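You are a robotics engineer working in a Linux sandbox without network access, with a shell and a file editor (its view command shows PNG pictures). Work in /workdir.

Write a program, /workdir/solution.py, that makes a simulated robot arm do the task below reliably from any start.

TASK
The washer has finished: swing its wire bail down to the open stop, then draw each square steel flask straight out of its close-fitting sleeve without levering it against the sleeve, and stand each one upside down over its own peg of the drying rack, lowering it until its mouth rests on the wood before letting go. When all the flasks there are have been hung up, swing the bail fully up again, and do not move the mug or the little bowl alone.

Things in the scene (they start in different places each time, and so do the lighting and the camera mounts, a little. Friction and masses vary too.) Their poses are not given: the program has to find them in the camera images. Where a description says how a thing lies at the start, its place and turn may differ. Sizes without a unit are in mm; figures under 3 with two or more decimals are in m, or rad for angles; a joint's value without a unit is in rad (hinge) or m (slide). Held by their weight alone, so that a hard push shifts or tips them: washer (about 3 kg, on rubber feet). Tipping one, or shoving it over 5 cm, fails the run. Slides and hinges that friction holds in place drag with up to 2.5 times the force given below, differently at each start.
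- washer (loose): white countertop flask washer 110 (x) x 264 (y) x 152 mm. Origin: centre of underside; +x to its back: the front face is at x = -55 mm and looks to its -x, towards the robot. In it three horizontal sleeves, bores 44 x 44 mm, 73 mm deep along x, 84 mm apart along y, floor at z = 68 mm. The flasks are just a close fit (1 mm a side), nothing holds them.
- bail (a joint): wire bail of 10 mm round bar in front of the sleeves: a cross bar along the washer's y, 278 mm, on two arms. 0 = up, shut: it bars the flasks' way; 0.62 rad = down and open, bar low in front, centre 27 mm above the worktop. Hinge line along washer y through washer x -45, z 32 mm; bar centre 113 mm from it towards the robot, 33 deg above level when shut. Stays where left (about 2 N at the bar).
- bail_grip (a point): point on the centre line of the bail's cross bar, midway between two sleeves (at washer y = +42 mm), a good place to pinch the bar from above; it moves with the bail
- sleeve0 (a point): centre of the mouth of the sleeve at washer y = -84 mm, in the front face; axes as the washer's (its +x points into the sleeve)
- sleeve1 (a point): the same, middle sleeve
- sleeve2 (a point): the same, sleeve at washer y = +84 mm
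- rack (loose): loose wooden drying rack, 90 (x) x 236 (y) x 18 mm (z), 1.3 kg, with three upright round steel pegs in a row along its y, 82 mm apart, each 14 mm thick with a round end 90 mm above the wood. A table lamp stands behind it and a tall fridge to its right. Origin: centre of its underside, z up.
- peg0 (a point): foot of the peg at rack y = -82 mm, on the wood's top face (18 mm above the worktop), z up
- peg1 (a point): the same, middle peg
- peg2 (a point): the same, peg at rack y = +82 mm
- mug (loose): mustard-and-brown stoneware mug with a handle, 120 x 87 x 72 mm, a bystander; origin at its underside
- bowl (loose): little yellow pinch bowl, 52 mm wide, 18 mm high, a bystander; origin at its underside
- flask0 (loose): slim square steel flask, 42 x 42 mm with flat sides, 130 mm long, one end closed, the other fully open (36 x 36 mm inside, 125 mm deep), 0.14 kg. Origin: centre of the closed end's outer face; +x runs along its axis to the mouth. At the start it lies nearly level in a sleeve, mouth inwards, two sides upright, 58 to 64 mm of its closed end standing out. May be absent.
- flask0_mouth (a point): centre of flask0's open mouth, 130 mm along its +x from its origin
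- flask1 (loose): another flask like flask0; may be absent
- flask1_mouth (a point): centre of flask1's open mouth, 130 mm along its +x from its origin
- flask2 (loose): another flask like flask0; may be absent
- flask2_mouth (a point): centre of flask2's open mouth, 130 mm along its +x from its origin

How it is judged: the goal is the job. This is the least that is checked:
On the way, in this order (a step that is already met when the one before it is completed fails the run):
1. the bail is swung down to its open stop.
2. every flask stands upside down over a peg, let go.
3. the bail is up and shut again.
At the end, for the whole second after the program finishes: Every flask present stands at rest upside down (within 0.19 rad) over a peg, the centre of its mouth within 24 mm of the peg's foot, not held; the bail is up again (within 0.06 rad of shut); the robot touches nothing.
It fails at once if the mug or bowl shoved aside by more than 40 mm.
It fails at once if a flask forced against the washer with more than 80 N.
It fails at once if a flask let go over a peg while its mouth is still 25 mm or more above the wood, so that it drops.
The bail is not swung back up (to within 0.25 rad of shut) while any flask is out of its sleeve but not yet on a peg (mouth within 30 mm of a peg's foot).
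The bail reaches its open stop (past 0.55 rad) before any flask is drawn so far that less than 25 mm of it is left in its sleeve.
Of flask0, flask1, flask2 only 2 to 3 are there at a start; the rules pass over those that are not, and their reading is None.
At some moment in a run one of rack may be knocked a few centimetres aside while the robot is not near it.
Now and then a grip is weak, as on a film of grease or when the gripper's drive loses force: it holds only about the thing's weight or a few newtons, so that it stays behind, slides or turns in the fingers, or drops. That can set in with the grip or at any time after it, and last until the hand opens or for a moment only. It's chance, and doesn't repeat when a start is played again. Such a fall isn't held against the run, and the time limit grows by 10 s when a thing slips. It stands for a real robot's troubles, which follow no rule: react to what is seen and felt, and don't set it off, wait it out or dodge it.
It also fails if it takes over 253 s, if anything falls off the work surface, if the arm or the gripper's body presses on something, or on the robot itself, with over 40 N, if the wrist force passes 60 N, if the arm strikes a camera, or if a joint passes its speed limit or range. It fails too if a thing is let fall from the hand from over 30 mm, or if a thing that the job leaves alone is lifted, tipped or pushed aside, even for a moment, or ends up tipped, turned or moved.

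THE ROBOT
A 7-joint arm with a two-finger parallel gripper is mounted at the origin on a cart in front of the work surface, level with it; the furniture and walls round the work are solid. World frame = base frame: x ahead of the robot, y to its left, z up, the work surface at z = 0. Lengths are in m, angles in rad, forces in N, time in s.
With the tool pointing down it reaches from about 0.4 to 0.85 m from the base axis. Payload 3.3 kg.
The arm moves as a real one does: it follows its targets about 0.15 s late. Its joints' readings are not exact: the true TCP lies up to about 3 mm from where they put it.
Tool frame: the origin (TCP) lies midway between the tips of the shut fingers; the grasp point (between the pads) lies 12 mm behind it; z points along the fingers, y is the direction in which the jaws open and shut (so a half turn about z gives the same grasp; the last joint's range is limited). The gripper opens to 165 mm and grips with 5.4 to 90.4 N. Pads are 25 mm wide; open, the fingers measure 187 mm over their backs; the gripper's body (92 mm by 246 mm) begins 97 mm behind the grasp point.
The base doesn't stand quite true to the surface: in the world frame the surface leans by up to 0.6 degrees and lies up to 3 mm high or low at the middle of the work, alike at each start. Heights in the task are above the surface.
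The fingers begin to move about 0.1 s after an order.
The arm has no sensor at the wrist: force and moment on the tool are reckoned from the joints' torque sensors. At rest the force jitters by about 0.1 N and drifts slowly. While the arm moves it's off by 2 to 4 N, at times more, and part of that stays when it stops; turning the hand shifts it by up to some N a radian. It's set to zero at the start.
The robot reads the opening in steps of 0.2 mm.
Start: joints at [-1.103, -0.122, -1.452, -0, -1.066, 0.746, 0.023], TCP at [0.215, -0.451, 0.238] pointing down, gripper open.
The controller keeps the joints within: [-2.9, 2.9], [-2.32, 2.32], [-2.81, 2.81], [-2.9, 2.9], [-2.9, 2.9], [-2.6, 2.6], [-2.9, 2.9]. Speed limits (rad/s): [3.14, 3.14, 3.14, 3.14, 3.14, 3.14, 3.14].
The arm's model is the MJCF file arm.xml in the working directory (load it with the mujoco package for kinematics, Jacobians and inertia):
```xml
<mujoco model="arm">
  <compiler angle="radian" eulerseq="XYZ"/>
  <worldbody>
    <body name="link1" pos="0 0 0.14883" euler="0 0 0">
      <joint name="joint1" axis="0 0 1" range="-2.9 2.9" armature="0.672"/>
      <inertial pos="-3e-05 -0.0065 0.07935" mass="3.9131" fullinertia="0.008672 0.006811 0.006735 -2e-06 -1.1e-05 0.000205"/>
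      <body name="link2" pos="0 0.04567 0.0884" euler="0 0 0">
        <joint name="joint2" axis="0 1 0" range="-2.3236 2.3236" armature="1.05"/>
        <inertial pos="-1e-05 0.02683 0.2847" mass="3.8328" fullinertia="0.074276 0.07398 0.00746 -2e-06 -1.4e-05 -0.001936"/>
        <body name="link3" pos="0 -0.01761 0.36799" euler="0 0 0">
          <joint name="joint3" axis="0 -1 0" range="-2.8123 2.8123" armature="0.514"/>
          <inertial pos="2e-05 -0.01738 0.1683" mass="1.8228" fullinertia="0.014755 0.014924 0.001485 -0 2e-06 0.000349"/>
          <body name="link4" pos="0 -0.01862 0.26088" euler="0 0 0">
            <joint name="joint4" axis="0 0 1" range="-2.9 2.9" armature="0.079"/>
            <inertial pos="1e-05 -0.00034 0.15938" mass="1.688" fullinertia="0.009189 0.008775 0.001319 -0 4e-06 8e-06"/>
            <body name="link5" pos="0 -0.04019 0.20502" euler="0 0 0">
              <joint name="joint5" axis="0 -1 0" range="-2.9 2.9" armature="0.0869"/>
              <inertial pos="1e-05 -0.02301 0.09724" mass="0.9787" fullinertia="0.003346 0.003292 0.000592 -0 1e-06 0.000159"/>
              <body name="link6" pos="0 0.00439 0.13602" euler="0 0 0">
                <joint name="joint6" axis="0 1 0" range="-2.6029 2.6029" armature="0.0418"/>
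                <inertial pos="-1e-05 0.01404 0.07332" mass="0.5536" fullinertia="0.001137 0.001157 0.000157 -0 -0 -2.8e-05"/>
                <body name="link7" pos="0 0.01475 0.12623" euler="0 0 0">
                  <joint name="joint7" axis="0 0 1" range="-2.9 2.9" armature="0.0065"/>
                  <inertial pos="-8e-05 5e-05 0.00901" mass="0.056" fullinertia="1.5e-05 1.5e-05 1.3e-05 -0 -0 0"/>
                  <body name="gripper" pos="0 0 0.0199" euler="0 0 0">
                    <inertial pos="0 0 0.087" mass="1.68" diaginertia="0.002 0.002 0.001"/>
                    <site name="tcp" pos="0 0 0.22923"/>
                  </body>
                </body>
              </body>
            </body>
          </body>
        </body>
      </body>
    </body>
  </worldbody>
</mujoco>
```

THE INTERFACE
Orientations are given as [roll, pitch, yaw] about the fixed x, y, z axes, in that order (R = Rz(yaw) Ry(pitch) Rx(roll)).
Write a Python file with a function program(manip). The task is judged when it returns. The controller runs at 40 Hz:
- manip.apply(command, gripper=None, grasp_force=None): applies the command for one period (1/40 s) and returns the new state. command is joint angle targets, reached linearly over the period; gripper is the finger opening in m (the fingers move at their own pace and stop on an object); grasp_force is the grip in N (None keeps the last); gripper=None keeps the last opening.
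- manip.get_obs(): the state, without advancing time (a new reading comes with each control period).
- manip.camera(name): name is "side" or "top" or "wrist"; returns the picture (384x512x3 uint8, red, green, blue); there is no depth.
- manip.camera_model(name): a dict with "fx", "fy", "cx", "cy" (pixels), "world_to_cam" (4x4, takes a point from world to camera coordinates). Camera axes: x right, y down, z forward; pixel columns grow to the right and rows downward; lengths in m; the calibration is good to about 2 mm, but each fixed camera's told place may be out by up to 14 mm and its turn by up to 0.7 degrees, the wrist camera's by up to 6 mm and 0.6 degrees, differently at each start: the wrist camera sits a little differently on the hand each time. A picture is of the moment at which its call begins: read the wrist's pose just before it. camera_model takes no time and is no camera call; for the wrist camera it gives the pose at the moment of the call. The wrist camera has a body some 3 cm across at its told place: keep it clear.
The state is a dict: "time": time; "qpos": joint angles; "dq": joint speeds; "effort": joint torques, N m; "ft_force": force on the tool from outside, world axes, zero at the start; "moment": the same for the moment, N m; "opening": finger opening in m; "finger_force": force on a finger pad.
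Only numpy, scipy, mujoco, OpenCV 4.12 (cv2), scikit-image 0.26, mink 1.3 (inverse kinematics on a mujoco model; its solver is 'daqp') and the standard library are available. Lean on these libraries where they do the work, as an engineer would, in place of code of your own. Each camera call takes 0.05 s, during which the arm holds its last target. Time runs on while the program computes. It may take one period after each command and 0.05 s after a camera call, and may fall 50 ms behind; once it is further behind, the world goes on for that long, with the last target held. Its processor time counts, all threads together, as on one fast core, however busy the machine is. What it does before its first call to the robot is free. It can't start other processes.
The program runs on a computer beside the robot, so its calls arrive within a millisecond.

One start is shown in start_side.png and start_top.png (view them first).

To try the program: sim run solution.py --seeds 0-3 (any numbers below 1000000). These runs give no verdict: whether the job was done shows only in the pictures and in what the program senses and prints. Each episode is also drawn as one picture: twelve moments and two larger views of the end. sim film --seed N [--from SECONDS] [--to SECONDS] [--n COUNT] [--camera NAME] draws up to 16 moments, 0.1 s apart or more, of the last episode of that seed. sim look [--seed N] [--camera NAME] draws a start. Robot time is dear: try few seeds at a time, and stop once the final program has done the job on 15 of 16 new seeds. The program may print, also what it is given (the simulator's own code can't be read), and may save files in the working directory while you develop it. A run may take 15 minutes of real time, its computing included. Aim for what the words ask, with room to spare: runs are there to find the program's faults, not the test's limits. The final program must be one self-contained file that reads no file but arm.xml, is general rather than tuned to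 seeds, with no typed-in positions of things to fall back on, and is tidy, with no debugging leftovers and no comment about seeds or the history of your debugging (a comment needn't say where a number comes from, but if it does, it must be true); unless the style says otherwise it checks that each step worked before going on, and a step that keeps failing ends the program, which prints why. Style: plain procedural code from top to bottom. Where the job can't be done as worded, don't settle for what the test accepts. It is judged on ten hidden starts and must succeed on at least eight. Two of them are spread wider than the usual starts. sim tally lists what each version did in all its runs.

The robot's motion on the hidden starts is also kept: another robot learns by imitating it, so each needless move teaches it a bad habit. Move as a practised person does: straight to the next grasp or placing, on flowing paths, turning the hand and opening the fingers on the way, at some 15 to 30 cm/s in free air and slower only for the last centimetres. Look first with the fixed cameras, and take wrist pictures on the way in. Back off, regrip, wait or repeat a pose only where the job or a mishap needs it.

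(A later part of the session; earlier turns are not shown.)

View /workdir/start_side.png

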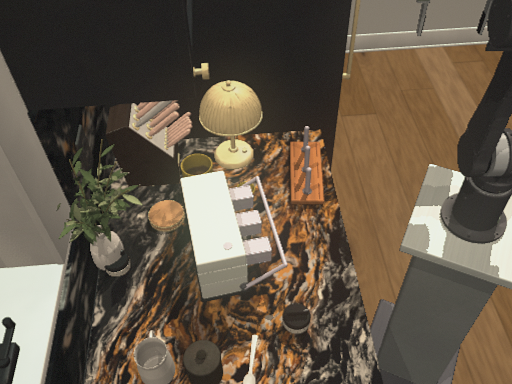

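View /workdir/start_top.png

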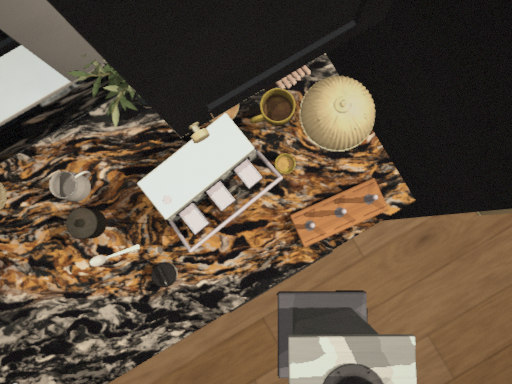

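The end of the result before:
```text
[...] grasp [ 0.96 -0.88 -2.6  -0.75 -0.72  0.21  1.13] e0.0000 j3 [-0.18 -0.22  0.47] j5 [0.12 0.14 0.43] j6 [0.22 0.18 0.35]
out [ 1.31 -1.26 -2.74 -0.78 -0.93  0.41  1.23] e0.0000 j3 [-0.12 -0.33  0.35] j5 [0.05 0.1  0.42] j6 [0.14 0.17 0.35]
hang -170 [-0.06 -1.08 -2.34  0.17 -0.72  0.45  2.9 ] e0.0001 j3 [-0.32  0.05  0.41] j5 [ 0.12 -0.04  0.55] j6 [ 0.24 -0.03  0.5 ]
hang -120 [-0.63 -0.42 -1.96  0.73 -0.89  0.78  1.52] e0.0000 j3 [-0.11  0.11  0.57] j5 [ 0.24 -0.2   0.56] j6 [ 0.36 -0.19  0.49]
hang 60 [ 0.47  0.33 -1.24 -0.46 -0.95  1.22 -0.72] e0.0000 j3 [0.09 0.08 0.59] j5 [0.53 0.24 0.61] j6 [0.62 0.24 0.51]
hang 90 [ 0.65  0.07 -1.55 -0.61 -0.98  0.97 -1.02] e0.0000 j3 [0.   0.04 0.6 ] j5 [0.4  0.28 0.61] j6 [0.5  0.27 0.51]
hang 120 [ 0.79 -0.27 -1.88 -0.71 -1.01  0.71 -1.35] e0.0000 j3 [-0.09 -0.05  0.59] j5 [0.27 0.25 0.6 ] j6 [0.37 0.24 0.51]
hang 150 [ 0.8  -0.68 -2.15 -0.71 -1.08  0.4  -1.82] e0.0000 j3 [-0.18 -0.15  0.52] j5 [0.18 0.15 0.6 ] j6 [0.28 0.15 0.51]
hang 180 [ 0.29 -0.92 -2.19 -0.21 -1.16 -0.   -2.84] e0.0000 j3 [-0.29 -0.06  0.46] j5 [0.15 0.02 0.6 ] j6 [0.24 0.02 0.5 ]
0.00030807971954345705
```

```bash
cd /workdir; cat > dev/explore.py <<'E'
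import numpy as np, cv2, pickle, mujoco, mink, time
from scipy.spatial.transform import Rotation as Ro
M=mujoco.MjModel.from_xml_path('arm.xml')
cfg=mink.Configuration(M);ft=mink.FrameTask('tcp','site',1.0,0.5)
pt=mink.PostureTask(M,cost=np.array([.0,1,1.5,1,.7,.5,0])*0.002);pt.set_target(np.array([0,0,-1.7,0,-1.2,0,0]))
lim=[mink.ConfigurationLimit(M)]
def ik(q,T,n=2):
    cfg.update(q);ft.set_target(mink.SE3.from_matrix(T))
    for _ in range(n): cfg.integrate_inplace(mink.solve_ik(cfg,[ft,pt],1.0,'daqp',damping=1e-4,limits=lim),1.0)
    return cfg.q.copy()
def P(p,R):
    T=np.eye(4);T[:3,:3]=R;T[:3,3]=p;return T
Rz=lambda a:Ro.from_euler('z',a).as_matrix();Ry=lambda a:Ro.from_euler('y',a).as_matrix()
def program(manip):
    o=manip.get_obs();q=o['qpos'].copy();cfg.update(q);T=cfg.get_transform_frame_to_world('tcp','site').as_matrix()
    log=[];pics=[]
    def snap(n,cams=('wrist','top','side')):
        for c in cams:
            pics.append(dict(name=n,cam=c,obs=manip.get_obs(),model=manip.camera_model(c),img=manip.camera(c)))
    def go(B,dur,g=None,hold=0.0,n=None):
        nonlocal q,T
        rv=Ro.from_matrix(B[:3,:3]@T[:3,:3].T).as_rotvec();N=int(dur*40)
        for i in range(1,N+1+int(hold*40)):
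            s=min(i/N,1);s=s*s*(3-2*s)
            X=P(T[:3,3]*(1-s)+B[:3,3]*s,Ro.from_rotvec(rv*s).as_matrix()@T[:3,:3])
            q=ik(q,X);o=manip.apply(q,g);log.append((q.copy(),X,o))
            if n and i in (N//2,N*3//4): snap(n+'_mv',('wrist',))
        T=B
        if n: snap(n)
    snap('start')
    W=P([.4888,.3577,0],Rz(.4887));r=[.4941,.0467];th=np.radians(45)
    Rb=Ry(np.pi-np.radians(25))@Rz(-np.pi/2)
    go(P([.33,-.02,.27],Ry(np.pi-.2)),2.5,None,.6,'via')
    go(W@P([-.17,.042,.22],Rb),2,.03,.6,'bail_far')
    go(W@P([-.16,.042,.15],Rb),1,.03,.6,'bail')
    go(W@P([-.17,-.084,.2],Ry(np.pi/2+th)),2,.064,.6,'flask_far')
    go(W@P([-.12,-.084,.16],Ry(np.pi/2+th)),1,.064,.6,'flask')
    go(W@P([-.18,-.084,.16],Ry(np.pi/2+th)),1,.064,1.5,'out')
    go(P([*r,.25],Rz(np.radians(130))@Ry(np.pi+th)),3,.042,.6,'hang')
    go(P([*r,.20],Rz(np.radians(130))@Ry(np.pi+th)),1,0,1.6,'hang2')
    pickle.dump((log,pics),open('dev/data/explore.pkl','wb'))
E
cat > dev/dry.py <<'E'
import sys;sys.path.insert(0,'/workdir');from common import *
import explore
class Mn:
    q=ds[0]['obs']['qpos'];t=0;mx=0
    def get_obs(s): return {'qpos':s.q}
    def apply(s,q,g=None): s.mx=np.maximum(s.mx,abs(q-s.q)*40);s.q=q;return s.get_obs()
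    def camera_model(s,c): return None
    def camera(s,c):
        if c=='top': fk(s.q);print(s.q.round(2),np.round(s.mx,1),D.xpos[3].round(2),D.xpos[5].round(2),D.xpos[6].round(2));s.mx=0
explore.program(Mn())
E
python dev/dry.py
```

```text
[-1.1  -0.12 -1.45  0.   -1.07  0.74  0.02] 0 [0.01 0.05 0.6 ] [ 0.16 -0.38  0.71] [ 0.2  -0.46  0.61]
[-0.04 -0.59 -1.67  0.01 -1.68  0.18 -0.03] [0.8 0.4 0.2 0.1 0.4 0.3 0.2] [-0.2   0.04  0.54] [ 0.2  -0.04  0.76] [ 0.25 -0.03  0.64]
[ 1.07 -0.5  -1.8  -0.24 -1.65 -0.18 -1.01] [1.1 0.2 0.2 0.3 0.1 0.3 0.9] [-0.11 -0.14  0.56] [0.16 0.22 0.69] [0.19 0.23 0.56]
[ 1.06 -0.45 -1.91 -0.24 -1.66 -0.35 -0.98] [0.  0.1 0.2 0.  0.1 0.2 0. ] [-0.1  -0.12  0.57] [0.17 0.25 0.63] [0.2  0.24 0.49]
[ 0.71 -0.84 -2.17 -0.18 -1.93 -0.88  0.25] [0.4 0.4 0.2 0.2 0.2 0.4 1. ] [-0.23 -0.16  0.48] [0.15 0.09 0.6 ] [0.15 0.07 0.47]
[ 0.64 -0.67 -2.18 -0.14 -1.81 -0.95  0.2 ] [0.1 0.3 0.  0.1 0.2 0.1 0.1] [-0.2  -0.11  0.53] [0.21 0.12 0.56] [0.2  0.09 0.43]
[ 0.77 -0.85 -2.27 -0.24 -1.97 -1.    0.35] [0.2 0.3 0.1 0.2 0.2 0.  0.2] [-0.22 -0.17  0.48] [0.15 0.11 0.56] [0.14 0.06 0.43]
[ 0.91 -0.19 -1.76 -0.77 -1.57  0.15 -1.42] [0.7 0.4 0.5 0.6 0.2 0.7 1.2] [-0.07 -0.04  0.6 ] [0.26 0.3  0.63] [0.33 0.24 0.53]
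[ 0.91 -0.16 -1.84 -0.77 -1.57  0.07 -1.34] [0.  0.  0.1 0.  0.  0.1 0.1] [-0.06 -0.03  0.6 ] [0.27 0.31 0.58] [0.33 0.24 0.48]
```

```bash
cd /workdir; sim run dev/explore.py --seeds 0 --film; ls pics; cat > dev/t4.py <<'E'
from common import *
log,pics=pickle.load(open('dev/data/explore.pkl','rb'))
def sheet(ims,f,c=3):
    ims=list(ims)
    while len(ims)%c: ims.append(ims[0]*0)
    cv2.imwrite(f,np.vstack([np.hstack(ims[i:i+c]) for i in range(0,len(ims),c)]))
for c in ('wrist','top','side'):
    sheet([cv2.putText(p['img'][:,:,::-1].copy(),p['name'],(5,20),0,.6,(0,255,0)) for p in pics if p['cam']==c and (p['name'][-2:]!='mv')],f'dev/e_{c}.png')
sheet([p['img'][:,:,::-1] for p in pics if p['name'][-2:]=='mv'][:9],'dev/e_mv.png')
for q,X,o in log[::8]:
    print('%.2f'%o['time'],((o['qpos']-q)*1000).round(1),((fk(o['qpos'])-X)[:3,3]*1000).round(1),o['ft_force'].round(1),o['moment'].round(2),round(o['opening'],4),round(o['finger_force'],1))
E
python dev/t4.py
```

View /workdir/dev/e_wrist.png

View /workdir/dev/e_side.png

View /workdir/dev/e_top.png

```text
seed 0: ran (23.65 s)
  peaks (forces smoothed over 0.04 s; joint_speed as a share of its limit): {'wrist_N': 2.8, 'joint_speed': 0.35}
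seed 0 drawn, picture: /workdir/pics/film_17_0.png
1 run
film_17_0.png
0.17 [-0.1  0.1 -0.1 -0.   1.   0.9  0.2] [-0.  -0.1 -0. ] [ 0.2 -0.1 -0. ] [-0.01 -0.03  0.02] 0.1653 0.0
0.38 [-10.8  17.8  11.3  -2.4  12.    9.9  11.9] [-3.  -8.3 -1.5] [-2.3 -2.3 -0.2] [-0.31  0.26  0.01] 0.1653 0.0
0.57 [-21.6  36.5  24.5  -4.4  24.6  20.8  22.6] [ -5.  -17.1  -2. ] [-1.3  0.5 -3.9] [ 0.14  0.04 -0.05] 0.1653 0.0
0.78 [-32.6  48.9  31.6  -6.3  37.9  31.   29.8] [ -6.4 -24.5  -1.8] [-3.8 -0.1 -1.3] [ 0.03  0.58 -0.05] 0.1653 0.0
0.97 [-45.6  55.9  32.7  -7.5  49.2  39.5  31.5] [ -7.9 -30.1  -2. ] [-2.4 -0.  -0.5] [ 0.07  0.42 -0.06] 0.1653 0.0
1.18 [-60.7  56.7  29.2  -7.7  56.3  47.9  26.7] [ -9.6 -33.1  -2.2] [-2.8 -0.7 -1.1] [-0.    0.54 -0.07] 0.1653 0.0
1.38 [-77.6  51.4  22.7  -6.1  57.8  49.8  15.8] [-10.2 -35.3  -2.4] [-4.8 -0.8 -3.8] [-0.02  0.89 -0.14] 0.1653 0.0
1.62 [-88.2  37.   13.1  -5.1  49.1  45.2  -0.9] [-10.7 -34.   -2.3] [-4.9 -1.  -1.5] [ 0.03  0.91 -0.16] 0.1653 0.0
1.82 [-104.8   27.     7.     2.7   44.    45.4  -15.5] [ -9.6 -33.3  -2.4] [-4.7 -1.3 -0.9] [-0.18  1.03 -0.18] 0.1653 0.0
2.02 [-107.6   13.1    0.8    9.2   33.1   40.6  -26.2] [ -8.7 -29.3  -2.2] [-5.2 -0.3 -4. ] [ 0.1   1.13 -0.22] 0.1653 0.0
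2.27 [-85.3   0.4  -4.7  10.8  19.5  30.4 -26.9] [ -7.7 -21.1  -2.2] [-10.1  -2.1  -1.2] [-0.34  2.02 -0.5 ] 0.1653 0.0
2.48 [-68.5  -5.8  -9.8  10.7  14.5  26.4 -20.3] [ -7.6 -16.2  -3.5] [-7.4 -3.5 -3. ] [-0.49  1.58 -0.4 ] 0.1653 0.0
2.67 [-33.1  -9.2  -9.5   7.5  10.7  20.2 -14.3] [-5.6 -6.8 -2.3] [-7.9 -1.3 -2.2] [-0.21  1.7  -0.39] 0.1653 0.0
2.88 [-3.  -6.6 -5.9  2.   9.  12.6 -3.6] [-2.   0.1 -0.8] [-8.2 -3.5 -2.5] [-0.48  1.77 -0.44] 0.1653 0.0
3.08 [ 0.1 -3.6 -3.2  0.2  6.9  8.4 -1. ] [-0.7  0.2 -0.3] [-5.9 -2.2 -3.1] [-0.23  1.38 -0.33] 0.1653 0.0
3.27 [ 0.  -2.1 -1.9  0.   5.2  5.9 -0.4] [-0.2  0.  -0.1] [-6.5 -2.7 -2.6] [-0.38  1.48 -0.37] 0.1653 0.0
3.62 [-17.7   3.9   3.7   3.9   3.1   6.3   6.3] [ 0.1 -3.9  0.5] [-7.6 -3.1 -3.2] [-0.4   1.68 -0.43] 0.1634 0.0
3.83 [-72.5  18.2  19.3  17.    6.1  18.6  25.2] [  1.6 -15.4   3.3] [-7.3 -4.3 -2.2] [-0.56  1.65 -0.47] 0.1169 0.0
4.03 [-123.    22.6   27.5   31.5    8.5   30.2   37.9] [  2.  -24.7   4.8] [-7.4 -3.2 -2.4] [-0.4   1.69 -0.46] 0.0642 0.0
4.22 [-155.6   15.5   29.2   42.1    8.6   37.7   49.9] [  2.3 -31.4   5.9] [-6.6 -7.4 -1.8] [-1.04  1.6  -0.69] 0.0311 0.0
4.42 [-156.7    0.7   25.4   42.8    4.7   40.4   71. ] [  2.5 -35.3   6.5] [-7.5 -7.2 -2.2] [-1.08  1.77 -0.81] 0.03 0.0
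4.67 [-105.4  -15.9   15.3   27.4   -3.5   34.1   86.8] [  1.6 -30.4   6.6] [-8.2 -8.8 -2.1] [-1.28  1.95 -0.98] 0.03 0.0
4.88 [-82.7 -28.3   8.5  16.2 -14.   34.2 120.5] [  1.3 -34.2   6.8] [ -7.  -10.5  -4. ] [-1.57  2.   -1.12] 0.03 0.0
5.12 [-29.9 -22.7   0.5   3.1 -13.3  17.9  88.3] [ -0.1 -19.2   4.4] [ -4.9 -11.8  -4.1] [-2.03  1.58 -1.37] 0.03 0.0
5.33 [-19.4 -27.2  -7.5  -5.1 -17.3  16.5 100.3] [ -0.4 -21.8   2.5] [ -5.9 -12.6  -5.7] [-2.14  1.98 -1.24] 0.03 0.0
5.53 [ -6.6 -16.7  -6.7  -5.6 -10.8   8.5  58.5] [ -0.5 -12.6   1. ] [ -2.7 -14.9  -1.9] [-2.4   1.13 -1.54] 0.03 0.0
5.72 [ 0.6 -3.7 -2.5 -1.7 -1.8  3.   9.2] [-0.7 -2.7 -0.4] [ -0.4 -15.2  -2.1] [-2.46  0.86 -1.64] 0.03 0.0
5.92 [ 0.8 -1.2 -0.9 -0.6  0.5  1.7  0.6] [-0.3 -0.4 -0.1] [ -1.9 -14.2  -3.3] [-2.39  1.2  -1.45] 0.03 0.0
6.12 [ 0.6 -0.6 -0.4 -0.2  1.8  1.1 -0.1] [0.1 0.5 0.2] [ -2.4 -13.   -4.3] [-2.29  1.36 -1.31] 0.03 0.0
6.47 [ 0.4 -0.5  6.  -0.1 -1.1  4.5 -0.9] [-0.   0.   3.1] [ -2.  -12.5  -3. ] [-2.16  1.15 -1.29] 0.03 0.0
6.67 [ 2.4 -2.8 23.4 -0.5 -7.2 16.9 -3. ] [-0.9 -0.4 12. ] [ -3.7 -11.3  -1.3] [-1.91  1.24 -1.06] 0.03 0.0
6.92 [ 2.4 -4.1 19.   0.2 -5.1 18.4 -3.1] [-1.3 -0.7 10. ] [ -2.9 -12.   -1.9] [-1.99  1.08 -1.21] 0.03 0.0
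7.12 [ 2.  -8.5 22.6  0.7 -4.  26.7 -4.3] [-1.3 -1.  13.2] [ -3.4 -11.5   0.7] [-1.86  0.96 -1.11] 0.03 0.0
7.38 [ 1.1 -7.3 10.7  1.4  1.6 19.5 -2.7] [-1.1 -0.4  7.1] [ -2.6 -13.4  -1.2] [-2.19  1.08 -1.33] 0.03 0.0
7.58 [ 0.2 -4.1 -0.3  1.2  8.7 10.9 -0.7] [-0.2  0.9  1.2] [ -1.2 -11.7  -2.1] [-2.    0.92 -1.21] 0.03 0.0
7.78 [ 0.1 -2.8 -2.9  0.4  6.7  7.1 -0.2] [-0.3 -0.1 -0.6] [ -0.6 -10.4  -2.7] [-1.84  0.91 -1.1 ] 0.03 0.0
7.97 [ 0.1 -2.  -4.1  0.2  4.6  5.1 -0.1] [-0.6 -0.9 -1.6] [ -0.9 -12.1  -2.4] [-2.03  0.91 -1.26] 0.03 0.0
8.32 [ 6.   5.4  2.5 -3.4  2.8  5.6 -8.9] [-0.5  1.1 -0.8] [ -2.5 -13.2  -0.8] [-2.13  1.   -1.32] 0.032 0.0
8.53 [ 27.7  25.6  17.  -14.    6.4  17.3 -37.6] [-1.8  7.1 -0.7] [ -3.1 -12.6  -4. ] [-2.23  1.41 -1.29] 0.0626 0.0
8.72 [ 43.3  40.   24.6 -22.2  10.7  30.5 -63.8] [-3.4  9.1 -2.7] [ -3.5 -11.5  -3.1] [-2.05  1.44 -1.15] 0.0639 0.0
8.93 [ 55.   48.5  30.  -27.7  16.2  41.5 -84.2] [-4.2 11.2 -3.6] [ -4.4 -10.9  -3.3] [-1.98  1.55 -1.08] 0.0639 0.0
9.12 [  59.6   50.6   31.9  -28.4   21.2   49.1 -100.2] [-4.8 12.4 -4.2] [-5.8 -9.3 -3.9] [-1.82  1.92 -0.88] 0.0639 0.0
9.38 [  43.1   40.2   26.5  -18.6   21.5   45.5 -100.3] [-3.4  9.9 -3.5] [-6.9 -8.6 -5.9] [-1.84  2.35 -0.87] 0.0639 0.0
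9.57 [  34.9   38.    26.    -5.8   25.1   49.9 -126.9] [-4.6 11.8 -3.9] [-9.1 -6.5 -4.5] [-1.48  2.49 -0.57] 0.0639 0.0
9.82 [  1.1  18.6  14.9  13.5  16.5  31.3 -93.4] [-2.5  6.2 -2.1] [-7.1 -6.2 -4.7] [-1.4   2.36 -0.58] 0.0639 0.0
10.03 [ -19.8   14.9   14.4   32.7   20.4   33.3 -120.6] [-2.3  6.  -2.1] [-9.5 -3.  -7.1] [-1.07  2.96 -0.27] 0.0639 0.0
10.22 [-21.4   4.    8.   26.5  16.9  25.1 -73.7] [-0.9  2.5 -0.8] [-7.7 -5.5 -6.5] [-1.33  2.73 -0.62] 0.0639 0.0
10.43 [ -6.1  -5.7   1.    5.6  10.9  16.4 -10.4] [ 0.3 -0.2  1. ] [-7.5 -2.9 -4.8] [-0.94  2.57 -0.27] 0.0639 0.0
10.62 [ 0.2 -5.5 -1.   1.   7.3 10.6 -0.2] [-0.2  0.3  0.6] [-7.3 -3.1 -4.3] [-0.99  2.44 -0.3 ] 0.0639 0.0
10.82 [ 1.  -3.4 -2.2  0.2  5.   7.2  0.3] [-0.5  0.1 -0.8] [-7.6 -3.8 -2.8] [-1.04  2.29 -0.38] 0.0639 0.0
11.18 [ 5.8 -7.  -0.9 -3.1 -3.2  5.   4.1] [-2.2 -0.8  0.6] [-8.5 -4.2 -5.3] [-1.14  2.69 -0.43] 0.0639 0.0
11.38 [ 15.5 -23.4   3.4 -10.4 -19.5  10.3  11.2] [-6.5 -3.9  6.1] [-9.4 -5.  -3.8] [-1.18  2.62 -0.46] 0.0639 0.0
11.62 [ 10.7 -23.2   4.2  -6.8 -18.1   8.7   7.8] [-5.6 -3.   7.3] [-8.7 -3.8 -4. ] [-1.1   2.59 -0.41] 0.0639 0.0
11.82 [  8.6 -32.1   2.   -6.1 -23.3  11.4   7.3] [-7.4 -5.3  8.1] [-7.5 -4.5 -4.6] [-1.16  2.52 -0.46] 0.0639 0.0
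12.07 [  4.  -18.9  -0.2  -2.4 -11.9   7.4   3. ] [-4.3 -2.9  4.2] [-7.5 -4.4 -4.4] [-1.18  2.46 -0.49] 0.0639 0.0
12.28 [ 0.7 -4.1 -0.9 -0.3 -0.2  3.7  0.3] [-0.8 -0.6  0.4] [-10.   -3.   -4.3] [-0.95  2.79 -0.26] 0.0639 0.0
12.47 [ 0.2 -1.3 -1.4  0.   2.3  2.3 -0.1] [-0.1  0.  -0.4] [-8.8 -3.7 -3.5] [-1.04  2.55 -0.38] 0.0639 0.0
12.68 [ 0.1 -0.8 -1.7  0.1  2.4  1.5 -0.3] [-0.1  0.1 -0.6] [-8.  -3.6 -4.2] [-1.02  2.52 -0.35] 0.0639 0.0
13.03 [-3.3  7.7  2.8  2.7  5.2  1.2 -3.4] [ 1.8  0.9 -0.9] [-6.6 -4.2 -3.8] [-1.12  2.28 -0.44] 0.0639 0.0
13.22 [-14.2  28.9  17.7  10.9  18.6   3.4 -13.7] [8.7 4.6 1.6] [-5.9 -4.9 -5. ] [-1.21  2.36 -0.54] 0.0639 0.0
13.47 [-16.8  27.4  15.   13.   19.1   4.1 -17.5] [7.5 4.1 0.5] [-7.9 -4.1 -4.7] [-1.04  2.51 -0.37] 0.0639 0.0
13.68 [-29.8  36.1  18.6  22.3  28.4   5.1 -31.4] [9.9 5.3 0.3] [-6.6 -4.1 -4.9] [-1.14  2.41 -0.46] 0.0639 0.0
13.93 [-18.5  19.4  10.2  16.5  18.8   4.5 -23.3] [4.8 4.3 0.2] [-8.1 -4.2 -4.8] [-1.12  2.61 -0.42] 0.0639 0.0
14.12 [-2.2  1.5  1.3  3.1  5.6  4.5 -5. ] [0.6 1.1 0.1] [-7.  -2.7 -4.9] [-0.93  2.45 -0.26] 0.0639 0.0
14.32 [ 0.  -1.5 -0.2  0.3  2.4  3.1 -0.8] [0.1 0.2 0.2] [-7.4 -3.3 -4.7] [-0.99  2.5  -0.34] 0.0639 0.0
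14.53 [ 0.1 -2.2 -0.5  0.1  1.5  2.1 -0.2] [0.1 0.  0.4] [-7.3 -4.  -4.3] [-1.11  2.44 -0.42] 0.0639 0.0
14.72 [ 0.2 -1.2 -0.7  0.   0.9  1.4 -0.1] [-0.1 -0.  -0.1] [-7.5 -4.1 -5.4] [-1.11  2.6  -0.41] 0.0639 0.0
14.93 [ 0.2 -0.6 -0.8  0.   0.6  0.9 -0.1] [-0.1 -0.1 -0.4] [-6.7 -4.4 -5.4] [-1.15  2.49 -0.47] 0.0639 0.0
15.12 [ 0.3 -0.3 -0.9  0.   0.4  0.6 -0. ] [-0.2 -0.1 -0.5] [-7.4 -4.3 -4.8] [-1.14  2.5  -0.46] 0.0639 0.0
15.32 [ 0.3 -0.2 -0.9  0.   0.3  0.4 -0. ] [-0.2 -0.1 -0.6] [-7.2 -4.6 -4.7] [-1.16  2.47 -0.5 ] 0.0639 0.0
15.68 [ 1.5 -0.4 -1.4 -1.1 -0.   0.   1.9] [-0.3 -0.1 -0.7] [-7.1 -4.9 -4.8] [-1.21  2.5  -0.52] 0.0639 0.0
15.88 [ 63.7 -18.7 -24.1 -57.   -4.   -9.7 101. ] [-1.5  1.6 -1.3] [-9.1 -3.  -5.5] [-0.97  2.81 -0.27] 0.046 0.0
16.07 [ 90.8 -38.1 -45.4 -76.4  -6.5 -34.2 162. ] [-4.   3.4 -3.1] [-7.5 -3.3 -5.6] [-1.    2.58 -0.34] 0.042 0.0
16.27 [ 51.7 -51.4 -58.9 -36.8  -9.2 -59.2 141.1] [-4.7  3.7 -4.3] [-7.5 -4.1 -5.7] [-1.02  2.55 -0.39] 0.042 0.0
16.48 [  9.8 -59.8 -68.5   7.1 -14.7 -78.5 107.7] [-5.9  5.6 -5. ] [-5.8 -4.  -5.7] [-0.98  2.25 -0.45] 0.042 0.0
16.68 [-20.5 -63.2 -72.1  38.  -20.7 -92.4  91.1] [-7.2  7.6 -5.8] [-8.3 -7.9 -5.1] [-1.41  2.47 -0.95] 0.042 0.0
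16.88 [ -39.   -61.9  -68.2   55.   -26.5 -101.    86.2] [-7.9  8.1 -6.5] [-6.5 -9.8 -3.5] [-1.56  2.01 -1.15] 0.042 0.0
17.07 [ -48.4  -56.4  -56.9   64.7  -32.1 -103.5   87. ] [-8.4  8.6 -7.1] [-6.8 -7.9 -1.7] [-1.16  1.78 -0.99] 0.042 0.0
17.32 [-45.6 -40.4 -33.3  60.7 -32.2 -86.   77. ] [-7.5  7.4 -6.4] [ -7.5 -11.8  -3.7] [-1.44  1.92 -1.48] 0.042 0.0
17.52 [-49.7 -35.9 -19.5  69.3 -37.4 -86.8  87.2] [-8.4  8.3 -7.2] [ -8.1 -10.3  -3.5] [-1.06  2.02 -1.46] 0.042 0.0
17.73 [-45.9 -25.4  -1.7  67.4 -35.6 -72.   84.5] [-8.   7.9 -7.1] [ -6.6 -10.6  -2.2] [-0.92  1.61 -1.46] 0.042 0.0
17.93 [-39.6 -15.5  15.6  61.2 -30.1 -53.9  76.6] [-6.3  7.9 -5. ] [ -4.4 -13.1   1.5] [-1.24  1.03 -1.74] 0.042 0.0
18.18 [-28.9  -6.6  23.1  47.6 -21.  -33.7  58.6] [-4.3  6.7 -3.2] [ -4.9 -11.9  -0.3] [-0.78  1.22 -1.63] 0.042 0.0
18.38 [-24.1  -2.3  25.   39.9 -13.2 -27.   48.4] [-1.5  7.2 -2.8] [ -4.2 -11.4   3.2] [-0.82  0.81 -1.62] 0.042 0.0
18.57 [-16.1   0.5  19.4  25.5  -8.5 -17.1  30.5] [-0.4  4.5 -1.7] [ -2.5 -11.9   3.7] [-0.83  0.54 -1.58] 0.042 0.0
18.77 [-5.6  3.1  7.7  8.  -6.5 -9.6  9.3] [ 0.   1.3 -1. ] [ -3.  -10.7   1.5] [-0.47  0.86 -1.47] 0.042 0.0
18.98 [-0.8  3.8  2.5  1.1 -5.  -6.3  1. ] [ 0.2  0.4 -0.7] [ -1.7 -13.3   2.3] [-0.82  0.58 -1.69] 0.042 0.0
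19.18 [ 0.1  2.2  1.4  0.1 -3.7 -4.3  0.1] [ 0.1  0.2 -0.2] [ -1.3 -12.2   2.2] [-0.7   0.57 -1.58] 0.042 0.0
19.52 [ 0.1  0.3  0.5 -0.  -0.9 -0.9 -0.1] [0.  0.1 0.1] [ -1.3 -12.4   1.8] [-0.68  0.64 -1.56] 0.042 0.0
19.73 [ 0.4 -1.3  9.1 -1.4 -3.7  4.  -7.2] [ 0.  -0.1  5. ] [ -1.8 -12.    4.7] [-0.81  0.33 -1.57] 0.0195 0.0
19.93 [  1.   -6.   16.   -3.8  -4.4  11.2 -13.3] [ 0.3 -0.4 10.7] [ -2.4 -12.6   5.7] [-0.96  0.31 -1.69] 0.0004 0.0
20.18 [  1.4  -6.4  14.5  -2.4  -2.6  12.4 -13.4] [0.2 0.2 9.8] [ -1.8 -12.2   5.2] [-0.86  0.34 -1.59] 0.0004 0.0
20.43 [ 0.7 -4.8  8.9 -0.8 -0.2 10.1 -9.2] [-0.1  0.1  6.1] [ -0.4 -13.3   3.2] [-0.91  0.31 -1.61] 0.0004 0.0
20.62 [ 0.1 -3.3  2.7 -0.3  4.1  7.6 -3.9] [0.3 0.4 2.5] [ -1.4 -12.1   3.1] [-0.73  0.43 -1.53] 0.0004 0.0
20.82 [-0.  -1.7 -0.9 -0.1  4.7  4.4 -0.5] [0.3 0.3 0.1] [ -2.3 -12.    5.3] [-0.87  0.3  -1.59] 0.0004 0.0
21.02 [-0.1 -1.2 -2.2 -0.1  3.2  3.  -0.1] [-0.2 -0.3 -0.5] [ -2.7 -11.4   4.5] [-0.76  0.44 -1.54] 0.0004 0.0
21.23 [-0.1 -0.9 -3.   0.   2.2  2.2 -0.1] [-0.6 -0.7 -1. ] [ -2.6 -11.7   5.5] [-0.85  0.32 -1.58] 0.0004 0.0
21.43 [-0.1 -0.6 -1.7  0.1  1.6  1.6 -0.1] [-0.3 -0.4 -0.5] [ -2.2 -10.6   5.1] [-0.7   0.32 -1.44] 0.0004 0.0
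21.62 [-0.  -0.5 -0.7  0.   1.1  1.1 -0.1] [-0.1 -0.1 -0.2] [ -2.5 -11.1   3.4] [-0.63  0.57 -1.5 ] 0.0004 0.0
21.82 [-0.1 -0.3 -0.3  0.   0.8  0.8 -0. ] [-0.  -0.  -0.1] [ -2.1 -10.5   3.3] [-0.56  0.57 -1.41] 0.0004 0.0
22.02 [-0.  -0.2 -0.2  0.   0.6  0.6 -0. ] [-0. -0. -0.] [ -2.3 -10.6   3.4] [-0.58  0.56 -1.45] 0.0004 0.0
```

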